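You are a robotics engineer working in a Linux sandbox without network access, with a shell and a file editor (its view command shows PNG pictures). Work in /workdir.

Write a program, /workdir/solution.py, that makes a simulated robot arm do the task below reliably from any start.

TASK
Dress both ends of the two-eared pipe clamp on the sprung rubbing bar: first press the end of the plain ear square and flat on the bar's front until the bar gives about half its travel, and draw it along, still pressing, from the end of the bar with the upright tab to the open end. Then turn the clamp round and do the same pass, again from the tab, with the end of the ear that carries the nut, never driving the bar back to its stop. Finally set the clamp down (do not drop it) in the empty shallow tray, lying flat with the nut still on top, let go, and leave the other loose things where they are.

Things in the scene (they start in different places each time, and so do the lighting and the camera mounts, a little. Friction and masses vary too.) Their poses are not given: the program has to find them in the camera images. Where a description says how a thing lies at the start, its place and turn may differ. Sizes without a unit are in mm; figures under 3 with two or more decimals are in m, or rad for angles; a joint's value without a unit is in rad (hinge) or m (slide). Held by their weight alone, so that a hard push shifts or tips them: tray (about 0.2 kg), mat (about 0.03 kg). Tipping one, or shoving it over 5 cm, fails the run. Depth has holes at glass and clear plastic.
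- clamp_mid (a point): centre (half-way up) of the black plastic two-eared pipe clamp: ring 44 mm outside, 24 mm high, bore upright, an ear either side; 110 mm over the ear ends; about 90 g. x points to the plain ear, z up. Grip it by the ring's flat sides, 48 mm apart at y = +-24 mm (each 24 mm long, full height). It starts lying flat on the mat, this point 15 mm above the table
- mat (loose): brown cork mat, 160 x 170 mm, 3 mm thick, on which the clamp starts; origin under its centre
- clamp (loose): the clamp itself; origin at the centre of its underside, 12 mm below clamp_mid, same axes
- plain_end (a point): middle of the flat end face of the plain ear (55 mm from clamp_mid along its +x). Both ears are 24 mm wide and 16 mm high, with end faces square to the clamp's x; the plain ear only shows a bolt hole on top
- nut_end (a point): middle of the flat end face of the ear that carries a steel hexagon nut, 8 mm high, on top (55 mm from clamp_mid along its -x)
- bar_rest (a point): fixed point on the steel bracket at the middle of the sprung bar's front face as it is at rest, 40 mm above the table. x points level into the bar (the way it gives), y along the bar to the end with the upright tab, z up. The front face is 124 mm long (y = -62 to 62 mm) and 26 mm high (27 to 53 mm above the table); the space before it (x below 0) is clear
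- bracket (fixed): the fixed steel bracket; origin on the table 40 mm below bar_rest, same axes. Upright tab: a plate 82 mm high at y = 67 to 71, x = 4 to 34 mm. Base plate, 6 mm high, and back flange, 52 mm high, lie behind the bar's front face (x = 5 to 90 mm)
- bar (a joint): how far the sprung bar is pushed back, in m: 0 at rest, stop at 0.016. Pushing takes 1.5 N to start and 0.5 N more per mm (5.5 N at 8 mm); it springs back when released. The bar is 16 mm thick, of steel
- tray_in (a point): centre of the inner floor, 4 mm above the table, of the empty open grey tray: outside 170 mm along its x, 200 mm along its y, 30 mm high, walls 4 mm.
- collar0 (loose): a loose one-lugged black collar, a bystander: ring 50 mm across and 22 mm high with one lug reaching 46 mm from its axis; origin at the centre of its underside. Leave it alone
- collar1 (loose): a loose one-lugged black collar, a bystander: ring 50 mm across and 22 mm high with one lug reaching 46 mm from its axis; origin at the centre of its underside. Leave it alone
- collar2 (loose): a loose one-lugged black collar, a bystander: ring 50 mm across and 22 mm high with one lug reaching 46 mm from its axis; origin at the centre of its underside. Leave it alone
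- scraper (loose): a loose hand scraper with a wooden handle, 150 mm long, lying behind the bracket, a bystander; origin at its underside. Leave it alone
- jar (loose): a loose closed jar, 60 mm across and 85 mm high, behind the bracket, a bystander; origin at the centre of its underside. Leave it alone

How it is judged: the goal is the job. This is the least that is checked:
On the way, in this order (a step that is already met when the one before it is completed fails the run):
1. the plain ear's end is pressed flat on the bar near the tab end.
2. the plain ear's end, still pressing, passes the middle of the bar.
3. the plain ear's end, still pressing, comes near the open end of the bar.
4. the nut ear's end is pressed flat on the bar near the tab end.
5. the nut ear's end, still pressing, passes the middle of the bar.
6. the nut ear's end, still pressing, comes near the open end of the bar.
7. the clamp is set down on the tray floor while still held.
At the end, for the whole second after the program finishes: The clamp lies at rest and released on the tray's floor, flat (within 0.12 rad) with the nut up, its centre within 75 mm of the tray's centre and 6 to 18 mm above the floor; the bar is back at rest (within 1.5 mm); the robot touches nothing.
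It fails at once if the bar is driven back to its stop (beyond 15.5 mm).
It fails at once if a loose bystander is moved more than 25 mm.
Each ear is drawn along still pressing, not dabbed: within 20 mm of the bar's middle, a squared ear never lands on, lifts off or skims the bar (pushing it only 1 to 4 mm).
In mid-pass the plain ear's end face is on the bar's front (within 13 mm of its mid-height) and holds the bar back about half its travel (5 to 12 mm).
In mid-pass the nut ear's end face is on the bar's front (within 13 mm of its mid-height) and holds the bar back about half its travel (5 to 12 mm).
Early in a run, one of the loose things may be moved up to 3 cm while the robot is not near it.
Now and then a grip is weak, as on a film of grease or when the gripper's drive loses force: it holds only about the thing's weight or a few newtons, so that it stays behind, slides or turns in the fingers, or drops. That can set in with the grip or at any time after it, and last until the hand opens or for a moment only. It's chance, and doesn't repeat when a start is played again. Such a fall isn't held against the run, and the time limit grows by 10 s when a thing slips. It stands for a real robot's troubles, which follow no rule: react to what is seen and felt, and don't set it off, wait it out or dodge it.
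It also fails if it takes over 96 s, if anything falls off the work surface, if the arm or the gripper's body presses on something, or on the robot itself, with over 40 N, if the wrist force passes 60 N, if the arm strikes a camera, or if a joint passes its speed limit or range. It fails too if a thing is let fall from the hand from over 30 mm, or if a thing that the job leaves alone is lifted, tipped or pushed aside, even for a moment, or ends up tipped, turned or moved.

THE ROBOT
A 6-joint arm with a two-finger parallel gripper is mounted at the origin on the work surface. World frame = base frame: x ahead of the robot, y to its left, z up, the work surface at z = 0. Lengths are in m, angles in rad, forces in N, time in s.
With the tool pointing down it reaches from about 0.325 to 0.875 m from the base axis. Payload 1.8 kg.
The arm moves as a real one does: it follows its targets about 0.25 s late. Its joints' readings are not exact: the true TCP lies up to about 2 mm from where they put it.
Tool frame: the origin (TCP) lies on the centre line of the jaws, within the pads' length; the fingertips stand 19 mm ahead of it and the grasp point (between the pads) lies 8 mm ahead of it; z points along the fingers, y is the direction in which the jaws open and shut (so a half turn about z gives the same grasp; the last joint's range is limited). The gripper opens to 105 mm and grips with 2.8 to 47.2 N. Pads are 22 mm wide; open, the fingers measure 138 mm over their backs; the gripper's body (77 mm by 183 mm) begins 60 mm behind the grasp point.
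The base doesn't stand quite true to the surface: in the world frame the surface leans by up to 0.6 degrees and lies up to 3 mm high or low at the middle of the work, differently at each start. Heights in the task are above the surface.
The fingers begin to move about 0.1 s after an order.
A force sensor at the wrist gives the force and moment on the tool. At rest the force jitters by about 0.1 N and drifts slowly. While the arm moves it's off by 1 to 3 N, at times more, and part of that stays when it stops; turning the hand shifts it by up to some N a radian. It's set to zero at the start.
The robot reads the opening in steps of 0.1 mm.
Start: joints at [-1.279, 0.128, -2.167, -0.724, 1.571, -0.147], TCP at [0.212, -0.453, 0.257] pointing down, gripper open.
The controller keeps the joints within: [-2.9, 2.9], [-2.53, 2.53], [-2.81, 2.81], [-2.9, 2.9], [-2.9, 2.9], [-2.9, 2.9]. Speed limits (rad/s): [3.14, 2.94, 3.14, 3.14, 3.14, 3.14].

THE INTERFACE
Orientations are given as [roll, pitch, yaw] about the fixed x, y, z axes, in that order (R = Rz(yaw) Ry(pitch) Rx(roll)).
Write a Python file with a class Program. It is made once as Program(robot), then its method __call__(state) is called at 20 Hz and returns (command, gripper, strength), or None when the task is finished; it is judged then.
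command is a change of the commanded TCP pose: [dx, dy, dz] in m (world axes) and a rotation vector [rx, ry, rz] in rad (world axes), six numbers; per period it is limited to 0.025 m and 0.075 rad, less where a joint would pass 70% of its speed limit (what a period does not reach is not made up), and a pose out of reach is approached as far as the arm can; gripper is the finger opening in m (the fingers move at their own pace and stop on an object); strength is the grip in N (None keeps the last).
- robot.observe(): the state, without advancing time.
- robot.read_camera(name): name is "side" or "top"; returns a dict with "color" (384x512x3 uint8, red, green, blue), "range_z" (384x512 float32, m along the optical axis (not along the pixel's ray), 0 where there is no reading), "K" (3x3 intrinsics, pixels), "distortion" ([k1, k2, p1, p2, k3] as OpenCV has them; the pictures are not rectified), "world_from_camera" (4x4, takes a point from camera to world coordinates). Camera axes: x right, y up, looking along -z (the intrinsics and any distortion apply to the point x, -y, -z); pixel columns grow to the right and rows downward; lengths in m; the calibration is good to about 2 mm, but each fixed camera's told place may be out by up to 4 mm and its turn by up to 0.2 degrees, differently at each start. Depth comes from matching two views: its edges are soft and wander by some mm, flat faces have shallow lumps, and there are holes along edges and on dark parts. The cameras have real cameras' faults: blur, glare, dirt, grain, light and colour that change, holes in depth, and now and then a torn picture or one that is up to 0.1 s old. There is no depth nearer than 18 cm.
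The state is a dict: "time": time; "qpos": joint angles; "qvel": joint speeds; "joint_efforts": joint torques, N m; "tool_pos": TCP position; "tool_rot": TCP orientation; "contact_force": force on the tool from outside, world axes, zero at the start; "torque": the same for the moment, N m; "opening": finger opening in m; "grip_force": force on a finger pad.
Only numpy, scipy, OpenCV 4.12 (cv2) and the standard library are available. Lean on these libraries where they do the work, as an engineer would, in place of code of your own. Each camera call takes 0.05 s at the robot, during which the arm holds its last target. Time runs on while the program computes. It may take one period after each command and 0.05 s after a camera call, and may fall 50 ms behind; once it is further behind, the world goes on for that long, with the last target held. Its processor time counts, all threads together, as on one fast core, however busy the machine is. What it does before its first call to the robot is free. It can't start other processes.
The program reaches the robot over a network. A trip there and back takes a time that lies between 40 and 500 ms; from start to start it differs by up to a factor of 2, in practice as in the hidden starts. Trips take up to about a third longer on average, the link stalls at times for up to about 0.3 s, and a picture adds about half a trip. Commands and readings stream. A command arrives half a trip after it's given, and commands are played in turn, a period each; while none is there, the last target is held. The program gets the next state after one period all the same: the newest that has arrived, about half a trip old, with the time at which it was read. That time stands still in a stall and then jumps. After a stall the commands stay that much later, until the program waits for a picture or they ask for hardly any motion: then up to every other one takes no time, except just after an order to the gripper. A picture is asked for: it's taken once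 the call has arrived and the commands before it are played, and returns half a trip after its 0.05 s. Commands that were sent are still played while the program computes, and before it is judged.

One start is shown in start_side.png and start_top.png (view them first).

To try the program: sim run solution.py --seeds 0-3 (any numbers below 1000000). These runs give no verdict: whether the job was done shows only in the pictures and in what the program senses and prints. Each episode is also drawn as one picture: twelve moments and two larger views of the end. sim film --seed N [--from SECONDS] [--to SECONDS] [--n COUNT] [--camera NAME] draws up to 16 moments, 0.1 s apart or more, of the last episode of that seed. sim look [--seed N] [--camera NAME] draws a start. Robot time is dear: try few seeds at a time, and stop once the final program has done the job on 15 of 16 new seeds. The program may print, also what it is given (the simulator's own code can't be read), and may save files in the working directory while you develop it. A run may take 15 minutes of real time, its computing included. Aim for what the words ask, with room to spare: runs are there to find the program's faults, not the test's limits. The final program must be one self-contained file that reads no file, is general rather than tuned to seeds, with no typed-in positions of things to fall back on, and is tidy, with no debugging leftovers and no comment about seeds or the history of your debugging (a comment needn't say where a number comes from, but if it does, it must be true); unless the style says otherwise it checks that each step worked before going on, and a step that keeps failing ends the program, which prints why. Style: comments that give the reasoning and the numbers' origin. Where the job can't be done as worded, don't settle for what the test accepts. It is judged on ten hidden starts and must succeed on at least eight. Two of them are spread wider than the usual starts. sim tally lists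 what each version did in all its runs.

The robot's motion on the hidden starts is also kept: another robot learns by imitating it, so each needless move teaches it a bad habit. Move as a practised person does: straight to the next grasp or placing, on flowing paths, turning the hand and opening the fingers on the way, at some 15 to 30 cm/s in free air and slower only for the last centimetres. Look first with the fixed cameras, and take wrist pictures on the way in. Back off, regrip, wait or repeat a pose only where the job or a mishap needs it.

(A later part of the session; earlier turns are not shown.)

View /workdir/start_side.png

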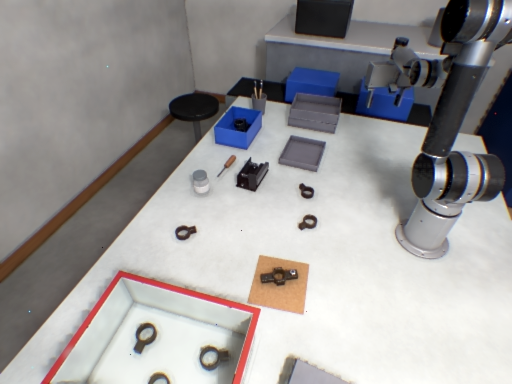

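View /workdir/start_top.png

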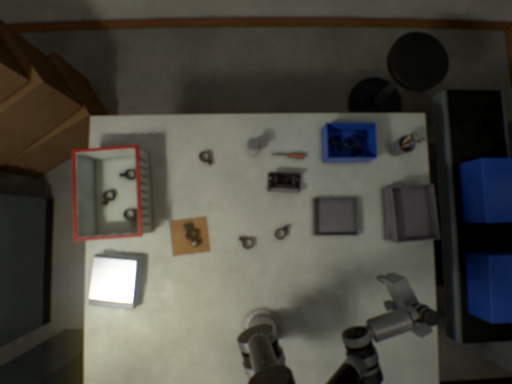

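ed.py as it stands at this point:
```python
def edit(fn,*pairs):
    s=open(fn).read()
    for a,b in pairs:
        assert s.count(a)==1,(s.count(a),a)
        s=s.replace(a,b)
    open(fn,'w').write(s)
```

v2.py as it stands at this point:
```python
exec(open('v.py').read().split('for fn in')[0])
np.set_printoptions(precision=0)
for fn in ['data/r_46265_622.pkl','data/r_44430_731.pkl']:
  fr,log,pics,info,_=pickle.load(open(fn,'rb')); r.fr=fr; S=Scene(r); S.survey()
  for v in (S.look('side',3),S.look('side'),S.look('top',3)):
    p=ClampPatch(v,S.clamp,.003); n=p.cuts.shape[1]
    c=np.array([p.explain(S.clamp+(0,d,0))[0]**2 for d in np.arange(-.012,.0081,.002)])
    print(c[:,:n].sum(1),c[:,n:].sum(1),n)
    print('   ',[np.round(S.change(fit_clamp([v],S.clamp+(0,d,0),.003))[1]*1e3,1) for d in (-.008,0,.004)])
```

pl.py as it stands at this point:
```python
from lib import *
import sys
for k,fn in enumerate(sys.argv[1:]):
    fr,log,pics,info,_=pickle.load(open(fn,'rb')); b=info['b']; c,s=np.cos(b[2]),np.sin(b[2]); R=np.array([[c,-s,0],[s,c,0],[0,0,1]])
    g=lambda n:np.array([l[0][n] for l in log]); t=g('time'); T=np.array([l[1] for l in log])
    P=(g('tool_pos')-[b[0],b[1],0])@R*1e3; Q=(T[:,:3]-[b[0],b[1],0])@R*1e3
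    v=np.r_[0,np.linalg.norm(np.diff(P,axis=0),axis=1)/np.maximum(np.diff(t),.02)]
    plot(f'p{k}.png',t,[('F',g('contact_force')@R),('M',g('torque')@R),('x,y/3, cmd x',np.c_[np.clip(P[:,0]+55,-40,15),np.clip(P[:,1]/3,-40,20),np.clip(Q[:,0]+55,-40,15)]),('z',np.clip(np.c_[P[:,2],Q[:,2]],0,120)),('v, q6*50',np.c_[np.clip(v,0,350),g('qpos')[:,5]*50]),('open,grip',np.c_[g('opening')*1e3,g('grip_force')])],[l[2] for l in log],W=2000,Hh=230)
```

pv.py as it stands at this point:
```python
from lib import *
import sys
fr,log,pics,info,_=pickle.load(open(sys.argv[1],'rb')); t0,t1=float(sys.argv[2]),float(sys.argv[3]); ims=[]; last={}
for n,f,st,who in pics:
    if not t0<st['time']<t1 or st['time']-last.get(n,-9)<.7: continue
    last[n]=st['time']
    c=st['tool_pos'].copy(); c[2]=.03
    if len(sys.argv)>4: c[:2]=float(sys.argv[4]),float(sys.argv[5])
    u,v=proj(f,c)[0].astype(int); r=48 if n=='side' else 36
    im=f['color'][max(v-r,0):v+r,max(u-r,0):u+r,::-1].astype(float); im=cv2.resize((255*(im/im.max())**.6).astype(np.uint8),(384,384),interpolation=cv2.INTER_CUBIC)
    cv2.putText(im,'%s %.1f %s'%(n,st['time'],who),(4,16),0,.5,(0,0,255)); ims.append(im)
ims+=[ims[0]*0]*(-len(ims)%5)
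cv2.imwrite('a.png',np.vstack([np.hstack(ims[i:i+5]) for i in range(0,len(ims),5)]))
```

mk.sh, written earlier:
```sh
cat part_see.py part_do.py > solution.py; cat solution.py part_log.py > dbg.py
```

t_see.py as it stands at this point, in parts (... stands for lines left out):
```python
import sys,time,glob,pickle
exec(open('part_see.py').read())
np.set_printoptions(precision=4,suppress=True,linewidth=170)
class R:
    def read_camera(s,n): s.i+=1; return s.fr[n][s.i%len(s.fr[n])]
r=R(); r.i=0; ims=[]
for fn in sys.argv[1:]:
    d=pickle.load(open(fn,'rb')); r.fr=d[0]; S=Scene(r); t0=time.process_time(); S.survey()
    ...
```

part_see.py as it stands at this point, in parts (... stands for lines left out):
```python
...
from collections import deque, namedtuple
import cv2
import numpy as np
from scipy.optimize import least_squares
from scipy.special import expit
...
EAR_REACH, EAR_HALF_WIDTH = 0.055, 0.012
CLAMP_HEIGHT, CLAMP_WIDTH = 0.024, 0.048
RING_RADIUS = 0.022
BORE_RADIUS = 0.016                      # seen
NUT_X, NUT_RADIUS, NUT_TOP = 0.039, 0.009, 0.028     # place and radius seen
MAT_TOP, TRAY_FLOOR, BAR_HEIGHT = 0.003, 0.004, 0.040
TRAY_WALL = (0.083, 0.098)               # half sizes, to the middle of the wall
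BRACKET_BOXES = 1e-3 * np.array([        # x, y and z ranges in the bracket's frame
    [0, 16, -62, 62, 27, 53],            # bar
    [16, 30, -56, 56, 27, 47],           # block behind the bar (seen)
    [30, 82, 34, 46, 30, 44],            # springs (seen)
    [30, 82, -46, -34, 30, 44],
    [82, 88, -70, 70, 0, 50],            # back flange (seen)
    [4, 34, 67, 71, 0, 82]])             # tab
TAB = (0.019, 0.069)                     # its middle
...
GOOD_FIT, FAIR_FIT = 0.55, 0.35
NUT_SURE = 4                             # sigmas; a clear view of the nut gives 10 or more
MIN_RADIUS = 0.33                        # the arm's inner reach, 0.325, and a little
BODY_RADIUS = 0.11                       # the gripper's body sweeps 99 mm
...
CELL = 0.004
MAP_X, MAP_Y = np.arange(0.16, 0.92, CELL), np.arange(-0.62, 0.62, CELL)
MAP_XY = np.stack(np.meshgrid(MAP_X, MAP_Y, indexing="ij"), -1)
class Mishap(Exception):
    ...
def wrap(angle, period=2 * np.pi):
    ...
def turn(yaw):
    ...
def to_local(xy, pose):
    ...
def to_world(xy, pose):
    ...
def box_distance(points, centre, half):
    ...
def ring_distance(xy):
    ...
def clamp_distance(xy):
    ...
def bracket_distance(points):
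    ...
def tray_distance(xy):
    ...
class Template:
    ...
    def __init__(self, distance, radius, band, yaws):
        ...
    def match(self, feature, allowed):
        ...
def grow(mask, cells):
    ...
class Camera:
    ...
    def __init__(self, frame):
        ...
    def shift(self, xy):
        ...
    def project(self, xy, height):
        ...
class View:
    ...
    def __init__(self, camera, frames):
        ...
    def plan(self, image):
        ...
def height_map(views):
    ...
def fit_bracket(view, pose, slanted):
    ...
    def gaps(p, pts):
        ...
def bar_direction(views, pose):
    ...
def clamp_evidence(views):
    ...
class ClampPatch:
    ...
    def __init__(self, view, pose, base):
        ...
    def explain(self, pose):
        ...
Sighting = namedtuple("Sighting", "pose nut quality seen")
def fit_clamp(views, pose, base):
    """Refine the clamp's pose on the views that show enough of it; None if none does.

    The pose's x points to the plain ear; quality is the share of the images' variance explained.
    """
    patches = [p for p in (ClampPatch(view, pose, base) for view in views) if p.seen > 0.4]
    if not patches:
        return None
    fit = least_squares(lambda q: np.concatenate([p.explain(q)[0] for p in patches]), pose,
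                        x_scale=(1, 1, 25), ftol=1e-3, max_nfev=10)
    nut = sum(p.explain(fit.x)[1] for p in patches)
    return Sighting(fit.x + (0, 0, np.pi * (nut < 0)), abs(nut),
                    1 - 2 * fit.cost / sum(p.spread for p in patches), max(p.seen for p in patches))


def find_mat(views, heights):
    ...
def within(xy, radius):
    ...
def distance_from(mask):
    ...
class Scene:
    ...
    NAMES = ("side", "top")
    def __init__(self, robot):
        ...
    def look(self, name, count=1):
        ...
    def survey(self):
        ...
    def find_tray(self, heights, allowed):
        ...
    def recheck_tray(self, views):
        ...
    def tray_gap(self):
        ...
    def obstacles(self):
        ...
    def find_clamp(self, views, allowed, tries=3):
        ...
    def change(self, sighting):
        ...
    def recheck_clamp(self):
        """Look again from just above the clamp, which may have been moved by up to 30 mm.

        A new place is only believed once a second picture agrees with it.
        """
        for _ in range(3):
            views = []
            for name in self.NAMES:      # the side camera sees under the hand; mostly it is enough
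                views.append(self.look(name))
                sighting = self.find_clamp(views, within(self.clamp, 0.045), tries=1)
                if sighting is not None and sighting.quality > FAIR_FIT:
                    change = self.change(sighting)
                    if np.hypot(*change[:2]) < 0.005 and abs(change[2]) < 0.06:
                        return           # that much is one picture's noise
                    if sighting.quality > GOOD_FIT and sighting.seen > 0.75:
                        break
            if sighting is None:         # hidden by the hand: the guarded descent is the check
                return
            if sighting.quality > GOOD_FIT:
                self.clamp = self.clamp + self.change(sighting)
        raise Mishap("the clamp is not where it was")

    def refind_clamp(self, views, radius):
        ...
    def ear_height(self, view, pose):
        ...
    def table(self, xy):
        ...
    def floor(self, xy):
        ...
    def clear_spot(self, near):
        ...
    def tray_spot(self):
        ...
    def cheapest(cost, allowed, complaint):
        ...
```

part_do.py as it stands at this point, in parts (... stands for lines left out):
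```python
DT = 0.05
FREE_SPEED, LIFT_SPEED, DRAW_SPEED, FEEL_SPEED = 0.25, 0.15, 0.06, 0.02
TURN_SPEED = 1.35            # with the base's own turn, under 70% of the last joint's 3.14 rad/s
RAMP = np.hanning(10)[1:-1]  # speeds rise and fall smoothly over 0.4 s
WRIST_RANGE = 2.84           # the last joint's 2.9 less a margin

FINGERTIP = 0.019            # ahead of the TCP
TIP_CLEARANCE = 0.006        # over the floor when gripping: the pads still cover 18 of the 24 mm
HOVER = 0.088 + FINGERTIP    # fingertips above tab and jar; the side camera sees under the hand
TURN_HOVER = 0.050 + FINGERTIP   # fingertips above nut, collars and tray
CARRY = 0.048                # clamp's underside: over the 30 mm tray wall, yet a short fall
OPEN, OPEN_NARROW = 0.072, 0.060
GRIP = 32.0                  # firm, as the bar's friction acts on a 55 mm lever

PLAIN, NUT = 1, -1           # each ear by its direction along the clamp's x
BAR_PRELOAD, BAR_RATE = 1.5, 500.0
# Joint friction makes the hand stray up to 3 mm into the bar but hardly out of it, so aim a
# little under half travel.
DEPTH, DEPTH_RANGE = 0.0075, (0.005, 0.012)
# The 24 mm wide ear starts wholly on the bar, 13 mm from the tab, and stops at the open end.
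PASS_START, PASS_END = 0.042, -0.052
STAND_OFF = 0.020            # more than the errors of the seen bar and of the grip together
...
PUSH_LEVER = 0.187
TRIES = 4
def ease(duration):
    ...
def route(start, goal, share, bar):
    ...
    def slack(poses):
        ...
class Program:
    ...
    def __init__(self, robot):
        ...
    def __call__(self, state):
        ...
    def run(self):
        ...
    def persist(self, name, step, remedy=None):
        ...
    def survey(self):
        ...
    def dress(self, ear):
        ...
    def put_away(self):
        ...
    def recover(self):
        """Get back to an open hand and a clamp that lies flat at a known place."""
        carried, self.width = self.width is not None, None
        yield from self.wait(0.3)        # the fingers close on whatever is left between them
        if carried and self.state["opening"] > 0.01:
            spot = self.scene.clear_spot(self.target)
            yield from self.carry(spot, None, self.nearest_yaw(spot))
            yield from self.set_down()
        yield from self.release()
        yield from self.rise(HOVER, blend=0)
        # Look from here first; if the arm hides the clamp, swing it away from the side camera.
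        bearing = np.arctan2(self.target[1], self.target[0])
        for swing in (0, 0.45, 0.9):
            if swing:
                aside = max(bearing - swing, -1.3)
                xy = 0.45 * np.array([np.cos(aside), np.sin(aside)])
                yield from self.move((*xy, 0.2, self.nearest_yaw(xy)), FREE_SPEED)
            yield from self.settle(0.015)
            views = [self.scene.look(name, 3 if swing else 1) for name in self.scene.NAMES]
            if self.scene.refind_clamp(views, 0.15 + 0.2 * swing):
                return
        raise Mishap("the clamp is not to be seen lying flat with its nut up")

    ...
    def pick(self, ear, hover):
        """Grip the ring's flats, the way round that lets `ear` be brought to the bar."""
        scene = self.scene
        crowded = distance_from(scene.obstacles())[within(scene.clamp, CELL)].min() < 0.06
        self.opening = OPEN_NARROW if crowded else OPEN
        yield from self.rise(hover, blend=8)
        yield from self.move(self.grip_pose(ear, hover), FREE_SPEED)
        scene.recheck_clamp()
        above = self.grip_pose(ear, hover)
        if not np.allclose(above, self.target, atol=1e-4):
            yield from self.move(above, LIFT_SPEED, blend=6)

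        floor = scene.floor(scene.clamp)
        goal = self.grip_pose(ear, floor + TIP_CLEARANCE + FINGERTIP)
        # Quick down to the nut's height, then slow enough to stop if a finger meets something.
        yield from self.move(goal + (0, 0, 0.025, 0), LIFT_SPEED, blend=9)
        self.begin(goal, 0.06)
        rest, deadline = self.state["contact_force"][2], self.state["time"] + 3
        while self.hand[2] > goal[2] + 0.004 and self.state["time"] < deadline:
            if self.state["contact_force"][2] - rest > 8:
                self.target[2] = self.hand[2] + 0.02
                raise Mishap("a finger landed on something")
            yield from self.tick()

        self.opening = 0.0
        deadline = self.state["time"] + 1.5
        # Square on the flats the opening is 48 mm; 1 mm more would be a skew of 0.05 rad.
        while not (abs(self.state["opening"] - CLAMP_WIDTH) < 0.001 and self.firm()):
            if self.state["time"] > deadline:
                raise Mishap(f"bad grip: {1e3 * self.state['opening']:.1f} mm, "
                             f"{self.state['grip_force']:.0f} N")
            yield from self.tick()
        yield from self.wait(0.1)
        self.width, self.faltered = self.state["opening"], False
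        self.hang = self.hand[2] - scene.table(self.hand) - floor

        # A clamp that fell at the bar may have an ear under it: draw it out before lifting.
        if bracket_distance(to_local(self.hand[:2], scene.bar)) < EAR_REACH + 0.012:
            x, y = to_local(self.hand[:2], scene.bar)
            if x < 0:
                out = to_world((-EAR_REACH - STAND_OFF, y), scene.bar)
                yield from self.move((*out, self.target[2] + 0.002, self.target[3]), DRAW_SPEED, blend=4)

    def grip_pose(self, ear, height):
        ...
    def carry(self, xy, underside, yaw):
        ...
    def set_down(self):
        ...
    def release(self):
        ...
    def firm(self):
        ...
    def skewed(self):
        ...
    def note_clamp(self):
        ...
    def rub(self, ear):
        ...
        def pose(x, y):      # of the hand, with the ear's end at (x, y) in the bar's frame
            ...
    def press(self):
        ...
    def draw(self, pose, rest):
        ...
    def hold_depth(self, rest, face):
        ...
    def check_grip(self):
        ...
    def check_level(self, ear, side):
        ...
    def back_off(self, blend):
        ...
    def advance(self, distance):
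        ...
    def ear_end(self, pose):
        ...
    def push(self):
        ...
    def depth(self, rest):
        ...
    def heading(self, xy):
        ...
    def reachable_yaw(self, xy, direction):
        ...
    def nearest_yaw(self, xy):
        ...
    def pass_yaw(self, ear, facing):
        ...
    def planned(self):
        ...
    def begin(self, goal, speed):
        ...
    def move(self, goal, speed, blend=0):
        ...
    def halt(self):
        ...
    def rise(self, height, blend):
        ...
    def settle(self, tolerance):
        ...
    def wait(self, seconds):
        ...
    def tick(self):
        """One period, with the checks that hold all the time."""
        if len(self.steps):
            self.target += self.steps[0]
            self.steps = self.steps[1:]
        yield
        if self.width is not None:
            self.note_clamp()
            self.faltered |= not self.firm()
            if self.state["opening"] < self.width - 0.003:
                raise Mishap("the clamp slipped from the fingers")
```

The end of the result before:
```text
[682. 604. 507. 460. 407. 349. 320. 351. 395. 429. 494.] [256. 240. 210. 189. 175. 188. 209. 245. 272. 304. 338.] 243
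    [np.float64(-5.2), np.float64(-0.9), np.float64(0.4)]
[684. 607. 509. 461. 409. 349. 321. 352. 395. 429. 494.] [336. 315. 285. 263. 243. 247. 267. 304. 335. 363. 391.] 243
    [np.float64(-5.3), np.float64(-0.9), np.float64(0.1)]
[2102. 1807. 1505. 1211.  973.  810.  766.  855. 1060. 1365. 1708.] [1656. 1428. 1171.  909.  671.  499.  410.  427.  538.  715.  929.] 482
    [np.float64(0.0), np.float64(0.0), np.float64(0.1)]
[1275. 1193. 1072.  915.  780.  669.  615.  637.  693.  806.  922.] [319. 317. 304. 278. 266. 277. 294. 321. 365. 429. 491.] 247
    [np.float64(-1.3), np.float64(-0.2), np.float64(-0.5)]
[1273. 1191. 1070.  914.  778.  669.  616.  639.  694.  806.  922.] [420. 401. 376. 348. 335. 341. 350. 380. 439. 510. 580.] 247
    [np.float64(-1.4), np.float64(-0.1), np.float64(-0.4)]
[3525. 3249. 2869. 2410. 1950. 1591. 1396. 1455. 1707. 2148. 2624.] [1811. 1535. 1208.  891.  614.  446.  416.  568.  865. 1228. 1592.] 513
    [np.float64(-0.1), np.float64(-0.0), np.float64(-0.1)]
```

```bash
cd /workdir; python3 - <<'E'
from ed import edit
edit('part_see.py',
('''    fit = least_squares(lambda q: np.concatenate([p.explain(q)[0] for p in patches]), pose,
                        x_scale=(1, 1, 25), ftol=1e-3, max_nfev=10)
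''','''
    def misfit(q):
        return np.concatenate([p.explain(q)[0] for p in patches])

    def slopes(q):       # over about a pixel: finer steps only follow the outline's aliasing
        return np.transpose([(misfit(q + d) - misfit(q - d)) / (2 * d.sum())
                             for d in np.diag([0.002, 0.002, 0.05])])

    fit = least_squares(misfit, pose, slopes, x_scale=(1, 1, 25), ftol=2e-4, max_nfev=12)
'''),
("< 0.005 and abs(change[2]) < 0.06:","< 0.005 and abs(change[2]) < 0.07:"),
)
edit('part_do.py',
("OPEN, OPEN_NARROW = 0.072, 0.060\n","OPEN, OPEN_NARROW = 0.072, 0.060\nSHUT = 0.040                 # only a little under the clamp, so empty fingers reopen quickly\n"),
("        self.opening = 0.0\n","        self.opening = SHUT\n"),
('''            if self.state["opening"] < self.width - 0.003:
                raise Mishap("the clamp slipped from the fingers")
''','''            if self.state["opening"] < self.width - 0.002:
                if self.state["grip_force"] < 1:
                    # It is gone. Open and stop going down, or the fingertips would land on it.
                    self.width, self.opening = None, OPEN
                    self.target[2] = max(self.target[2], self.hand[2])
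                raise Mishap("the clamp slipped from the fingers")
'''),
('''        yield from self.wait(0.3)        # the fingers close on whatever is left between them
        if carried and self.state["opening"] > 0.01:
''','''        yield from self.wait(0.2)        # the fingers close on whatever is left between them
        if carried and self.state["opening"] > SHUT + 0.002:
'''),
)
E
sh mk.sh; python3 v2.py; time OMP_NUM_THREADS=1 python3 v.py
```

```text
[711. 627. 531. 473. 423. 365. 313. 333. 374. 417. 463.] [261. 247. 218. 198. 179. 184. 202. 233. 264. 293. 327.] 242
    [np.float64(-0.8), np.float64(-0.3), np.float64(-0.3)]
[713. 630. 534. 475. 425. 366. 314. 334. 374. 417. 464.] [344. 321. 293. 270. 249. 245. 260. 291. 327. 355. 381.] 242
    [np.float64(-0.6), np.float64(-0.3), np.float64(-0.4)]
[2084. 1787. 1489. 1196.  963.  805.  768.  863. 1073. 1382. 1726.] [1643. 1412. 1157.  893.  660.  492.  408.  429.  542.  723.  936.] 481
    [np.float64(0.0), np.float64(0.0), np.float64(0.0)]
[1201. 1105.  981.  819.  706.  628.  609.  650.  734.  850.  966.] [307. 303. 288. 263. 261. 282. 300. 330. 381. 445. 508.] 246
    [np.float64(1.3), np.float64(-0.9), np.float64(-1.4)]
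[1198. 1102.  979.  817.  704.  628.  611.  652.  734.  849.  965.] [403. 384. 356. 330. 328. 344. 352. 391. 453. 528. 596.] 246
    [np.float64(0.9), np.float64(-0.9), np.float64(-1.1)]
[3508. 3232. 2847. 2389. 1929. 1573. 1389. 1449. 1712. 2154. 2632.] [1805. 1534. 1205.  893.  618.  450.  421.  571.  870. 1233. 1594.] 512
    [np.float64(-0.1), np.float64(0.0), np.float64(-0.0)]
data/r_44430_731.pkl [ 425.1 -437.6  -15.7] [0.6 0.  2. ] [-0.7  2.1  4.6] [-0.  -0.   1.4] [ 1.2 -1.6  3. ] 1.00
data/r_46014_558.pkl [ 551.2 -245.2 3848.9] [ 0.3  0.4 -1. ] [ 0.1  0.3 -0.8] [-0.2  0.2  0.5] [-0.5  0.  -0.6] 1.00
data/r_46174_600.pkl [ 316.3  311.  5350.8] [0.1 0.  0.4] [-0.   0.   0.5] [-0.1 -0.1  0.4] [ 0.3 -0.7  0.2] 1.00
data/r_46265_1096.pkl [ 451.1 -408.4 1971.3] [ 0.5 -1.2  0.2] [ 0.3 -0.6 -0.1] [-0.1 -2.1  0.6] [ 0.7 -3.7  0.1] 1.00
data/r_46265_622.pkl [ 451.1 -408.4 1971.3] [ 0.5 -1.2  0.2] [ 0.3 -0.6 -0.1] [-0.1 -2.1  0.6] [-0.1  0.5 -0.3] 1.00
data/r_46784_718.pkl [ 455.4 -342.6 5775.5] [0.1 0.7 0.7] [0.3 0.1 2.1] [0.1 0.1 1.2] [-0.3 -0.1  1.4] 1.00
data/r_46884_482.pkl [ 429.6  338.5 5430.2] [-0.2 -0.1  0.5] [0.2 0.1 0.5] [-0.   0.   0.2] [ 0.  -0.3  0.7] 0.99
data/r_48776_617.pkl [ 412.6  249.7 2344.4] [-0.1  0.1  0. ] [ 0.1 -0.2 -0.8] [-0.  -0.1  0.1] [ 0.1 -0.3 -0.2] 1.00
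data/r_49654_1060.pkl [ 384.1 -339.1 4056.1] [-0.4 -0.8 -0.8] [-0.1 -0.3 -0.6] [ 0.2 -0.2 -0.3] [ 0.1 -1.2 -0.5] 1.00
data/r_49816_773.pkl [ 472.9  303.5 1497.6] [ 0.2 -0.1 -0.5] [-0.2 -0.1 -1.1] [-0.   0.6 -1. ] [ 0.4  0.1 -1.2] 1.00
data/r_44430_731.pkl ['0.71 n30', '0.74 n12', '0.73 n19'] shift [-2.  -2.2  0. ] false ['0.47/1.0', '0.32/1.0', '0.41/1.0']
data/r_46014_558.pkl ['0.74 n26', '0.77 n8', '0.73 n18'] shift [-1.1 -1.1  0. ] false ['0.29/1.0', '0.27/1.0', '0.49/1.0']
data/r_46174_600.pkl ['0.83 n75', '0.89 n35', '0.71 n42'] shift [0.  0.1 0. ] false ['0.14/1.0', '0.23/1.0', '0.23/1.0']
data/r_46265_1096.pkl ['0.81 n21', '0.82 n10', '0.81 n13'] shift [-0.5  2.5  0. ] false ['0.29/1.0', '0.70/0.8', '0.56/1.0']
data/r_46265_622.pkl ['0.81 n21', '0.82 n10', '0.81 n13'] shift [-0.5  2.5  0. ] false ['0.30/1.0', '0.25/1.0', '0.54/1.0']
data/r_46784_718.pkl ['0.72 n56', '0.76 n18', '0.73 n37'] shift [2.7 0.2 0. ] false ['0.36/1.0', '0.30/1.0', '0.23/1.0']
data/r_46884_482.pkl ['0.83 n56', '0.89 n25', '0.74 n33'] shift [ 3.1 -3.2  0. ] false ['0.13/1.0', '0.40/1.0', '0.30/1.0']
data/r_48776_617.pkl ['0.72 n53', '0.73 n31', '0.72 n20'] shift [1.4 1.5 0. ] false ['0.33/1.0', '0.30/1.0', '0.30/1.0']
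data/r_49654_1060.pkl ['0.76 n44', '0.77 n19', '0.76 n25'] shift [ 0.4 -1.9  0. ] false ['0.30/1.0', '0.28/1.0', '0.30/1.0']
data/r_49816_773.pkl ['0.73 n53', '0.75 n27', '0.71 n23'] shift [-0.7 -2.7  0. ] false ['0.29/1.0', '0.27/1.0', '0.27/1.0']

real	1m11.182s
user	1m9.148s
sys	0m1.884s
```

```bash
cd /workdir; sed -i 's/abs(change\[2\]) < 0.07:/abs(change[2]) < 0.1:/' part_see.py; sh mk.sh; (cat dbg.py; echo "MODE='tray'"; cat inj.py) > i2.py; sim run i2.py --seeds 11; sim run dbg.py --seeds 12-17
```

```text
seed 11: ran (44.13 s, 0.76 s of it while the program computed)
  peaks (forces smoothed over 0.04 s; joint_speed as a share of its limit): {'wrist_N': 13.64, 'joint_speed': 0.44}
  printed:
    inject tray 29.8333
    30.3 s, tray: the clamp slipped from the fingers
    Done: both ears dressed and the clamp laid in the tray.
    see(0.443,0.303,1.69) n53 q0.66 s1.0; see(0.442,0.302,1.68) n32 q0.76 s1.0; ear -0.1; ear 0.3; down -0.0; see(0.555,-0.050,4.54) n3 q0.76 s0.9; ear -1.5; ear -1.2; see(0.582,-0.289,2.85) n2 q0.46 s1.0; see(0.579,-0.293,2.85) n79 q0.57 s1.0; see(0.579,-0.287,2.83) n30 q0.51 s1.0; see(0.579,-0.287,2.83) n30 q0.51 s1.0; see(0.579,-0.288,2.85) n33 q0.51 s1.0; see(0.579,-0.287,2.83) n31 q0.51 s1.0; see(0.579,-0.291,2.87) n22 q0.45 s1.0; down 0.0
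    pass y 42..-43 z 38..42 depth 5.9..10.7 face 1.5>0.7 yawerr 0.001
    pass y 42..-44 z 37..41 depth 6.2..10.4 face 2.8>2.2 yawerr 0.008
    /workdir/data/r_45488_752.pkl bar [ 0.634 -0.068 -0.183] tray [ 0.596 -0.28   0.   ] q6max 1.61
seed 11 drawn, picture: /workdir/pics/film_19_11.png
1 run
seed 12: ran (33.24 s, 0.33 s of it while the program computed)
  peaks (forces smoothed over 0.04 s; joint_speed as a share of its limit): {'wrist_N': 20.17, 'joint_speed': 0.44}
  printed:
    Done: both ears dressed and the clamp laid in the tray.
    see(0.547,-0.187,4.02) n35 q0.61 s1.0; see(0.548,-0.186,4.00) n6 q0.58 s1.0; ear -2.6; ear 4.6; down -0.1; see(0.631,-0.028,4.59) n17 q0.73 s0.9; ear -4.1; ear -1.6; down -0.6
    pass y 42..-44 z 37..41 depth 6.1..10.2 face -2.2>-3.5 yawerr 0.012
    pass y 42..-44 z 37..41 depth 6.1..10.1 face 2.1>0.8 yawerr 0.008
    /workdir/data/r_46429_599.pkl bar [ 0.709 -0.039 -0.117] tray [0.364 0.352 0.   ] q6max 1.81
seed 13: ran (33.52 s, 0.35 s of it while the program computed)
  peaks (forces smoothed over 0.04 s; joint_speed as a share of its limit): {'wrist_N': 17.25, 'joint_speed': 0.51}
  printed:
    Done: both ears dressed and the clamp laid in the tray.
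    see(0.511,-0.168,3.12) n46 q0.67 s1.0; see(0.511,-0.167,3.14) n20 q0.73 s1.0; ear 0.9; ear 0.1; down 0.2; see(0.597,0.031,4.63) n11 q0.81 s1.0; ear -1.8; ear -1.6; down -0.2
    pass y 43..-42 z 37..43 depth 6.2..10.3 face -0.0>-0.3 yawerr 0.002
    pass y 43..-42 z 37..43 depth 6.2..10.5 face -1.0>-1.2 yawerr 0.003
    /workdir/data/r_49296_599.pkl bar [ 0.677  0.027 -0.09 ] tray [0.452 0.188 0.175] q6max 2.71
seed 14: stopped at 38.80 s: the program stopped with an error, or used up its computing time (38.8 s, 1.81 s of it while the program computed)
  peaks (forces smoothed over 0.04 s; joint_speed as a share of its limit): {'wrist_N': 11.83, 'joint_speed': 0.45}
  printed:
    Traceback (most recent call last):
      File "/workdir/dbg.py", line 1070, in __call__
        _pk.dump((s.robot.fr,s.log,s.robot.pics,dict(b=sc.bar,t=sc.tray,pl=sc.plane),0),open(fn,'wb'))
        ~~~~~~~~^^^^^^^^^^^^^^^^^^^^^^^^^^^^^^^^^^^^^^^^^^^^^^^^^^^^^^^^^^^^^^^^^^^^^^^^^^^^^^^^^^^^^^
    OSError: [Errno 27] File too large
    24.6 s, tray: the clamp touched down 19 mm too high
    30.0 s, tray: the clamp is not to be seen lying flat with its nut up
    34.0 s, tray: the clamp is not to be seen lying flat with its nut up
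    37.8 s, tray: the clamp is not to be seen lying flat with its nut up
    Stopped: tray failed 4 times, last because the clamp is not to be seen lying flat with its nut up.
    see(0.585,0.339,5.14) n49 q0.65 s1.0; see(0.583,0.339,5.14) n20 q0.69 s1.0; ear 0.8; ear 0.5; ear 0.2; ear -0.4; down 19.0; see(0.539,-0.206,3.55) n0 q0.52 s0.9; see(0.681,-0.106,1.44) n25 q0.27 s1.0; see(0.547,-0.227,5.72) n24 q0.36 s0.9; see(0.544,-0.226,5.80) n28 q0.32 s0.8; see(0.551,-0.228,5.83) n34 q0.33 s0.9; see(0.638,-0.237,1.04) n39 q0.33 s1.0; see(0.537,-0.204,3.44) n3 q0.45 s1.0; see(0.538,-0.205,3.47) n6 q0.40 s1.0; see(0.548,-0.228,5.74) n47 q0.35 s0.9
    pass y 41..-43 z 41..42 depth 6.3..9.7 face -1.3>-3.3 yawerr 0.009
    pass y 41..-44 z 40..41 depth 6.2..10.8 face 2.1>-0.8 yawerr 0.008
    /workdir/data/r_47744_567.pkl bar [ 0.697 -0.093  0.169] tray [ 0.536 -0.192  2.88 ] q6max 2.77
seed 15: ran (32.75 s, 0.19 s of it while the program computed)
  peaks (forces smoothed over 0.04 s; joint_speed as a share of its limit): {'wrist_N': 21.55, 'joint_speed': 0.48}
  printed:
    Done: both ears dressed and the clamp laid in the tray.
    see(0.405,0.198,5.70) n69 q0.73 s1.0; see(0.405,0.199,5.72) n36 q0.67 s1.0; ear -1.3; ear 0.8; down 0.2; see(0.477,-0.075,4.56) n3 q0.62 s1.0; see(0.477,-0.077,4.57) n11 q0.61 s1.0; ear -2.2; ear -2.5; down 0.2
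    pass y 42..-44 z 40..42 depth 6.2..10.7 face -0.2>-1.2 yawerr 0.002
    pass y 43..-42 z 40..42 depth 6.2..10.7 face 3.3>2.8 yawerr 0.003
    /workdir/data/r_45571_579.pkl bar [ 0.569 -0.035 -0.172] tray [ 0.452 -0.26   0.175] q6max 1.73
seed 16: ran (40.91 s, 0.3 s of it while the program computed)
  peaks (forces smoothed over 0.04 s; joint_speed as a share of its limit): {'wrist_N': 22.53, 'joint_speed': 0.5}
  printed:
    Done: both ears dressed and the clamp laid in the tray.
    see(0.472,-0.227,2.78) n40 q0.60 s1.0; see(0.474,-0.226,2.76) n31 q0.66 s1.0; down 0.3; see(0.438,0.203,1.55) n30 q0.65 s1.0; ear 1.7; ear 0.4; down 0.2; see(0.437,0.204,4.68) n21 q0.66 s1.0; ear -1.4; ear -1.1; down -0.4
    pass y 41..-43 z 37..42 depth 6.3..10.7 face -0.5>-2.0 yawerr 0.002
    pass y 41..-43 z 37..42 depth 6.4..10.3 face -0.6>-2.1 yawerr 0.002
    /workdir/data/r_46580_744.pkl bar [ 0.537  0.107 -0.039] tray [0.596 0.3   0.087] q6max 1.90
seed 17: ran (35.29 s, 0.17 s of it while the program computed)
  peaks (forces smoothed over 0.04 s; joint_speed as a share of its limit): {'wrist_N': 20.17, 'joint_speed': 0.45}
  printed:
    Done: both ears dressed and the clamp laid in the tray.
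    see(0.578,0.341,2.79) n41 q0.82 s1.0; see(0.578,0.341,2.79) n14 q0.88 s0.9; ear 0.6; ear -1.0; down 0.1; see(0.504,0.004,4.65) n20 q0.84 s1.0; ear -2.8; ear -2.1; down -0.0
    pass y 41..-43 z 41..42 depth 6.2..10.5 face 3.1>3.2 yawerr 0.002
    pass y 42..-44 z 41..42 depth 6.1..10.4 face -0.1>-0.3 yawerr 0.008
    /workdir/data/r_48807_633.pkl bar [ 0.582 -0.002 -0.051] tray [ 0.528 -0.3    0.087] q6max 2.36
seed 12 drawn, picture: /workdir/pics/film_25_12.png
seed 13 drawn, picture: /workdir/pics/film_25_13.png
seed 14 drawn, picture: /workdir/pics/film_25_14.png
seed 15 drawn, picture: /workdir/pics/film_25_15.png
seed 16 drawn, picture: /workdir/pics/film_25_16.png
seed 17 drawn, picture: /workdir/pics/film_25_17.png
6 run
```

```bash
cd /workdir; sim film --seed 14 --from 19.5 --to 26 --n 16 --camera top; ls -la data | tail -30
```

View /workdir/pics/film_25_14.png

View /workdir/pics/film_25_16.png

```text
picture: /workdir/pics/part_0_14.png
total 563280
drwxr-xr-x 2 agent agent     4096 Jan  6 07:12 .
drwxr-xr-x 4 agent agent     4096 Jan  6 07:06 ..
-rw-r--r-- 1 agent agent 25046871 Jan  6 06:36 e_46041.pkl
-rw-r--r-- 1 agent agent 25036386 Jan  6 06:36 e_46349.pkl
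-rw-r--r-- 1 agent agent 22458471 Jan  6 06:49 r_44430_731.pkl
-rw-r--r-- 1 agent agent 36242903 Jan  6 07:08 r_45488_752.pkl
-rw-r--r-- 1 agent agent 19615551 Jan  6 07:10 r_45571_579.pkl
-rw-r--r-- 1 agent agent 18226099 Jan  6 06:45 r_46014_558.pkl
-rw-r--r-- 1 agent agent 18250552 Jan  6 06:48 r_46174_600.pkl
-rw-r--r-- 1 agent agent 51592571 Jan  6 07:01 r_46265_1096.pkl
-rw-r--r-- 1 agent agent 18263356 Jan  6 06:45 r_46265_622.pkl
-rw-r--r-- 1 agent agent 18249970 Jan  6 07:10 r_46429_599.pkl
-rw-r--r-- 1 agent agent 19711590 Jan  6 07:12 r_46580_744.pkl
-rw-r--r-- 1 agent agent 30714231 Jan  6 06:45 r_46784_718.pkl
-rw-r--r-- 1 agent agent 16804646 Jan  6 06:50 r_46884_482.pkl
-rw-r--r-- 1 agent agent 67108864 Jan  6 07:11 r_47744_567.pkl
-rw-r--r-- 1 agent agent 18260446 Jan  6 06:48 r_48776_617.pkl
-rw-r--r-- 1 agent agent 18269758 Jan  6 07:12 r_48807_633.pkl
-rw-r--r-- 1 agent agent 18249970 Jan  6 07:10 r_49296_599.pkl
-rw-r--r-- 1 agent agent 44685523 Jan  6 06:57 r_49654_1060.pkl
-rw-r--r-- 1 agent agent 23860136 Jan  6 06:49 r_49816_773.pkl
-rw-r--r-- 1 agent agent 11014432 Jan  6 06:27 s0.pkl
-rw-r--r-- 1 agent agent 11014432 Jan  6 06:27 s1.pkl
-rw-r--r-- 1 agent agent 11014432 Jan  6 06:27 s2.pkl
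-rw-r--r-- 1 agent agent 11014432 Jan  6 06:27 s3.pkl
-rw-r--r-- 1 agent agent 11014432 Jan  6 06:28 s4.pkl
-rw-r--r-- 1 agent agent 11014432 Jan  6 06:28 s5.pkl
```

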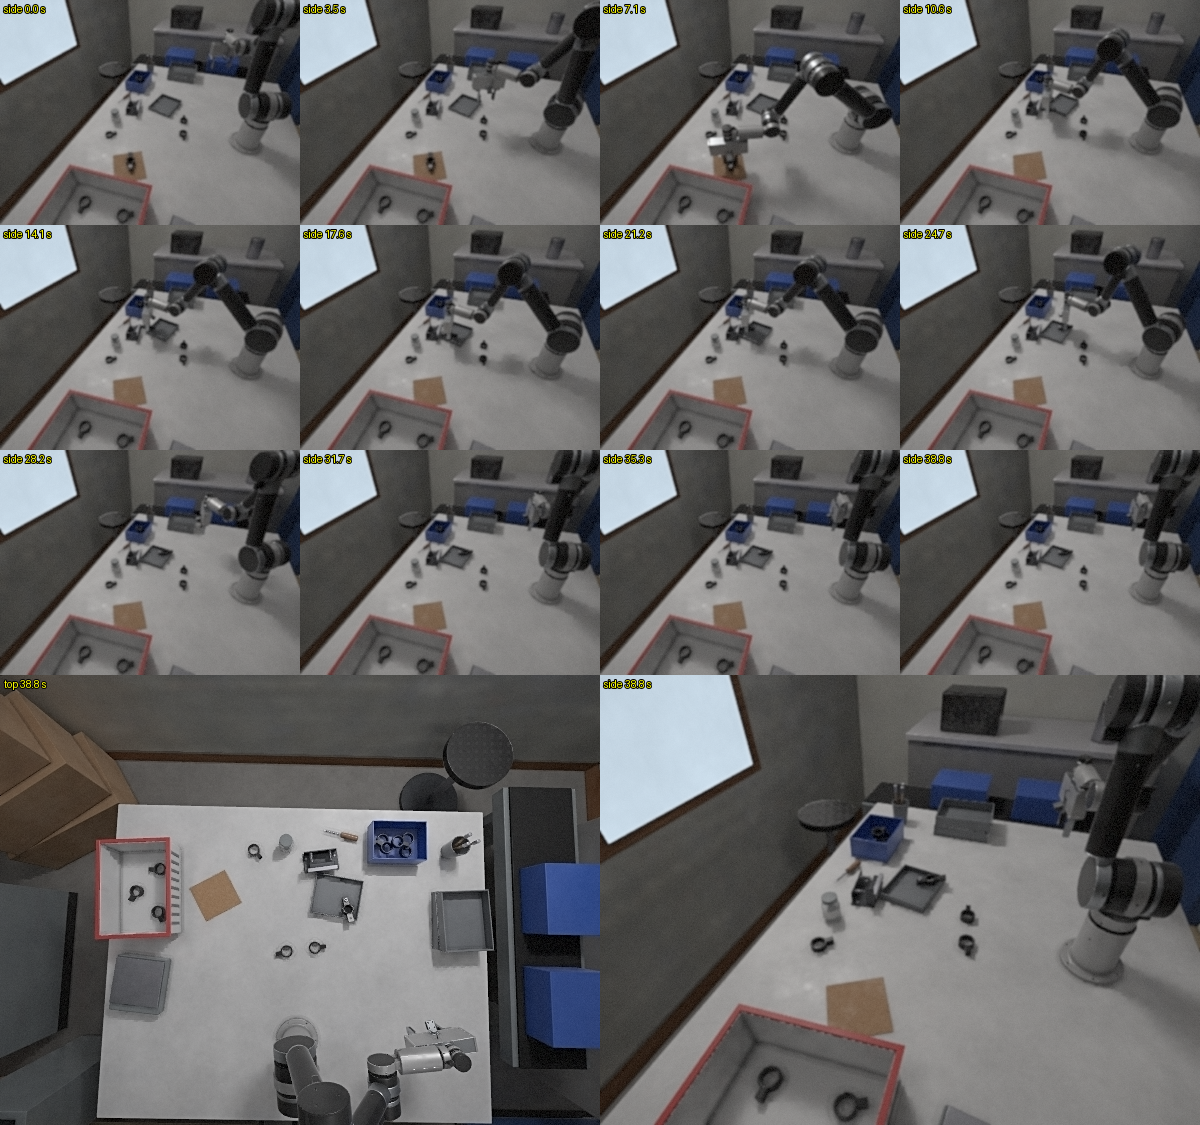

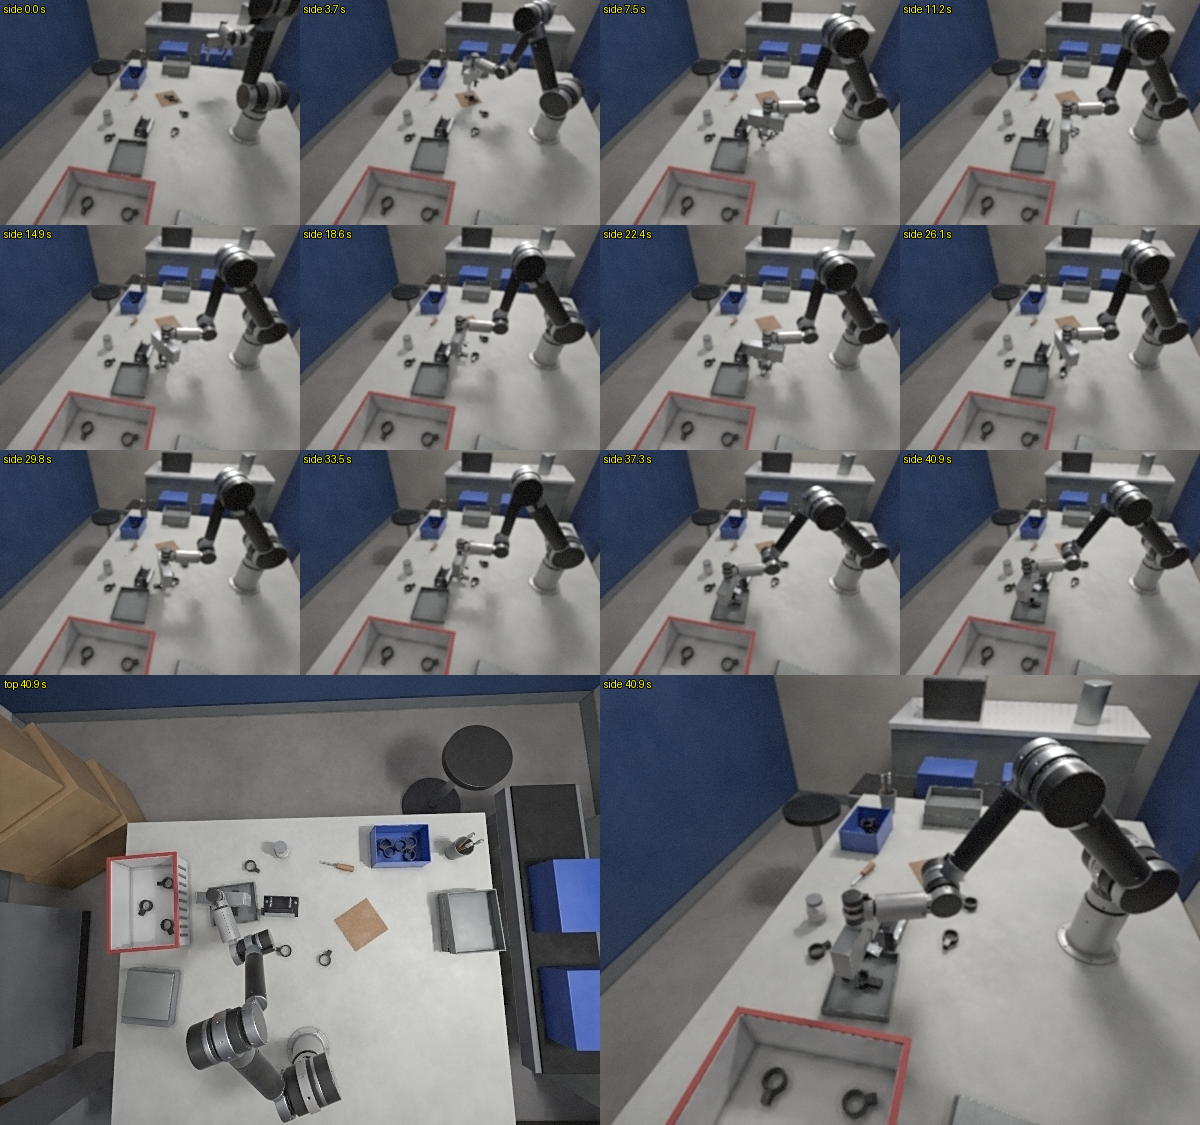

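```bash
cd /workdir; sim film --seed 14 --from 0 --to 24 --n 16 --camera top; ls -t pics | head -3; python3 - <<'E'
import pickle,io,numpy as np
# salvage what precedes the truncation
class U(pickle._Unpickler): pass
u=U(open('data/r_47744_567.pkl','rb'))
try: u.load()
except Exception as e: print(type(e))
L=[v for v in u.memo.values() if isinstance(v,dict) and 'top' in v and 'side' in v]
log=[v for v in u.memo.values() if isinstance(v,list) and len(v)>500]
pics=[v for v in u.memo.values() if isinstance(v,tuple) and len(v)==4 and isinstance(v[0],str) and v[0] in('top','side')]
print(len(L),len(log),len(pics))
pickle.dump((L[0],log[0],pics[:24],dict(b=np.array([.697,-.093,.169])),0),open('data/r_47744_567.pkl','wb'))
E
python3 pl.py data/r_47744_567.pkl; python3 pv.py data/r_47744_567.pkl 0 29 .6 -.16
```

View /workdir/a.png

View /workdir/p0.png

```text
picture: /workdir/pics/part_1_14.png
part_1_14.png
part_0_14.png
film_25_17.png
<class 'EOFError'>
1 1 42
```

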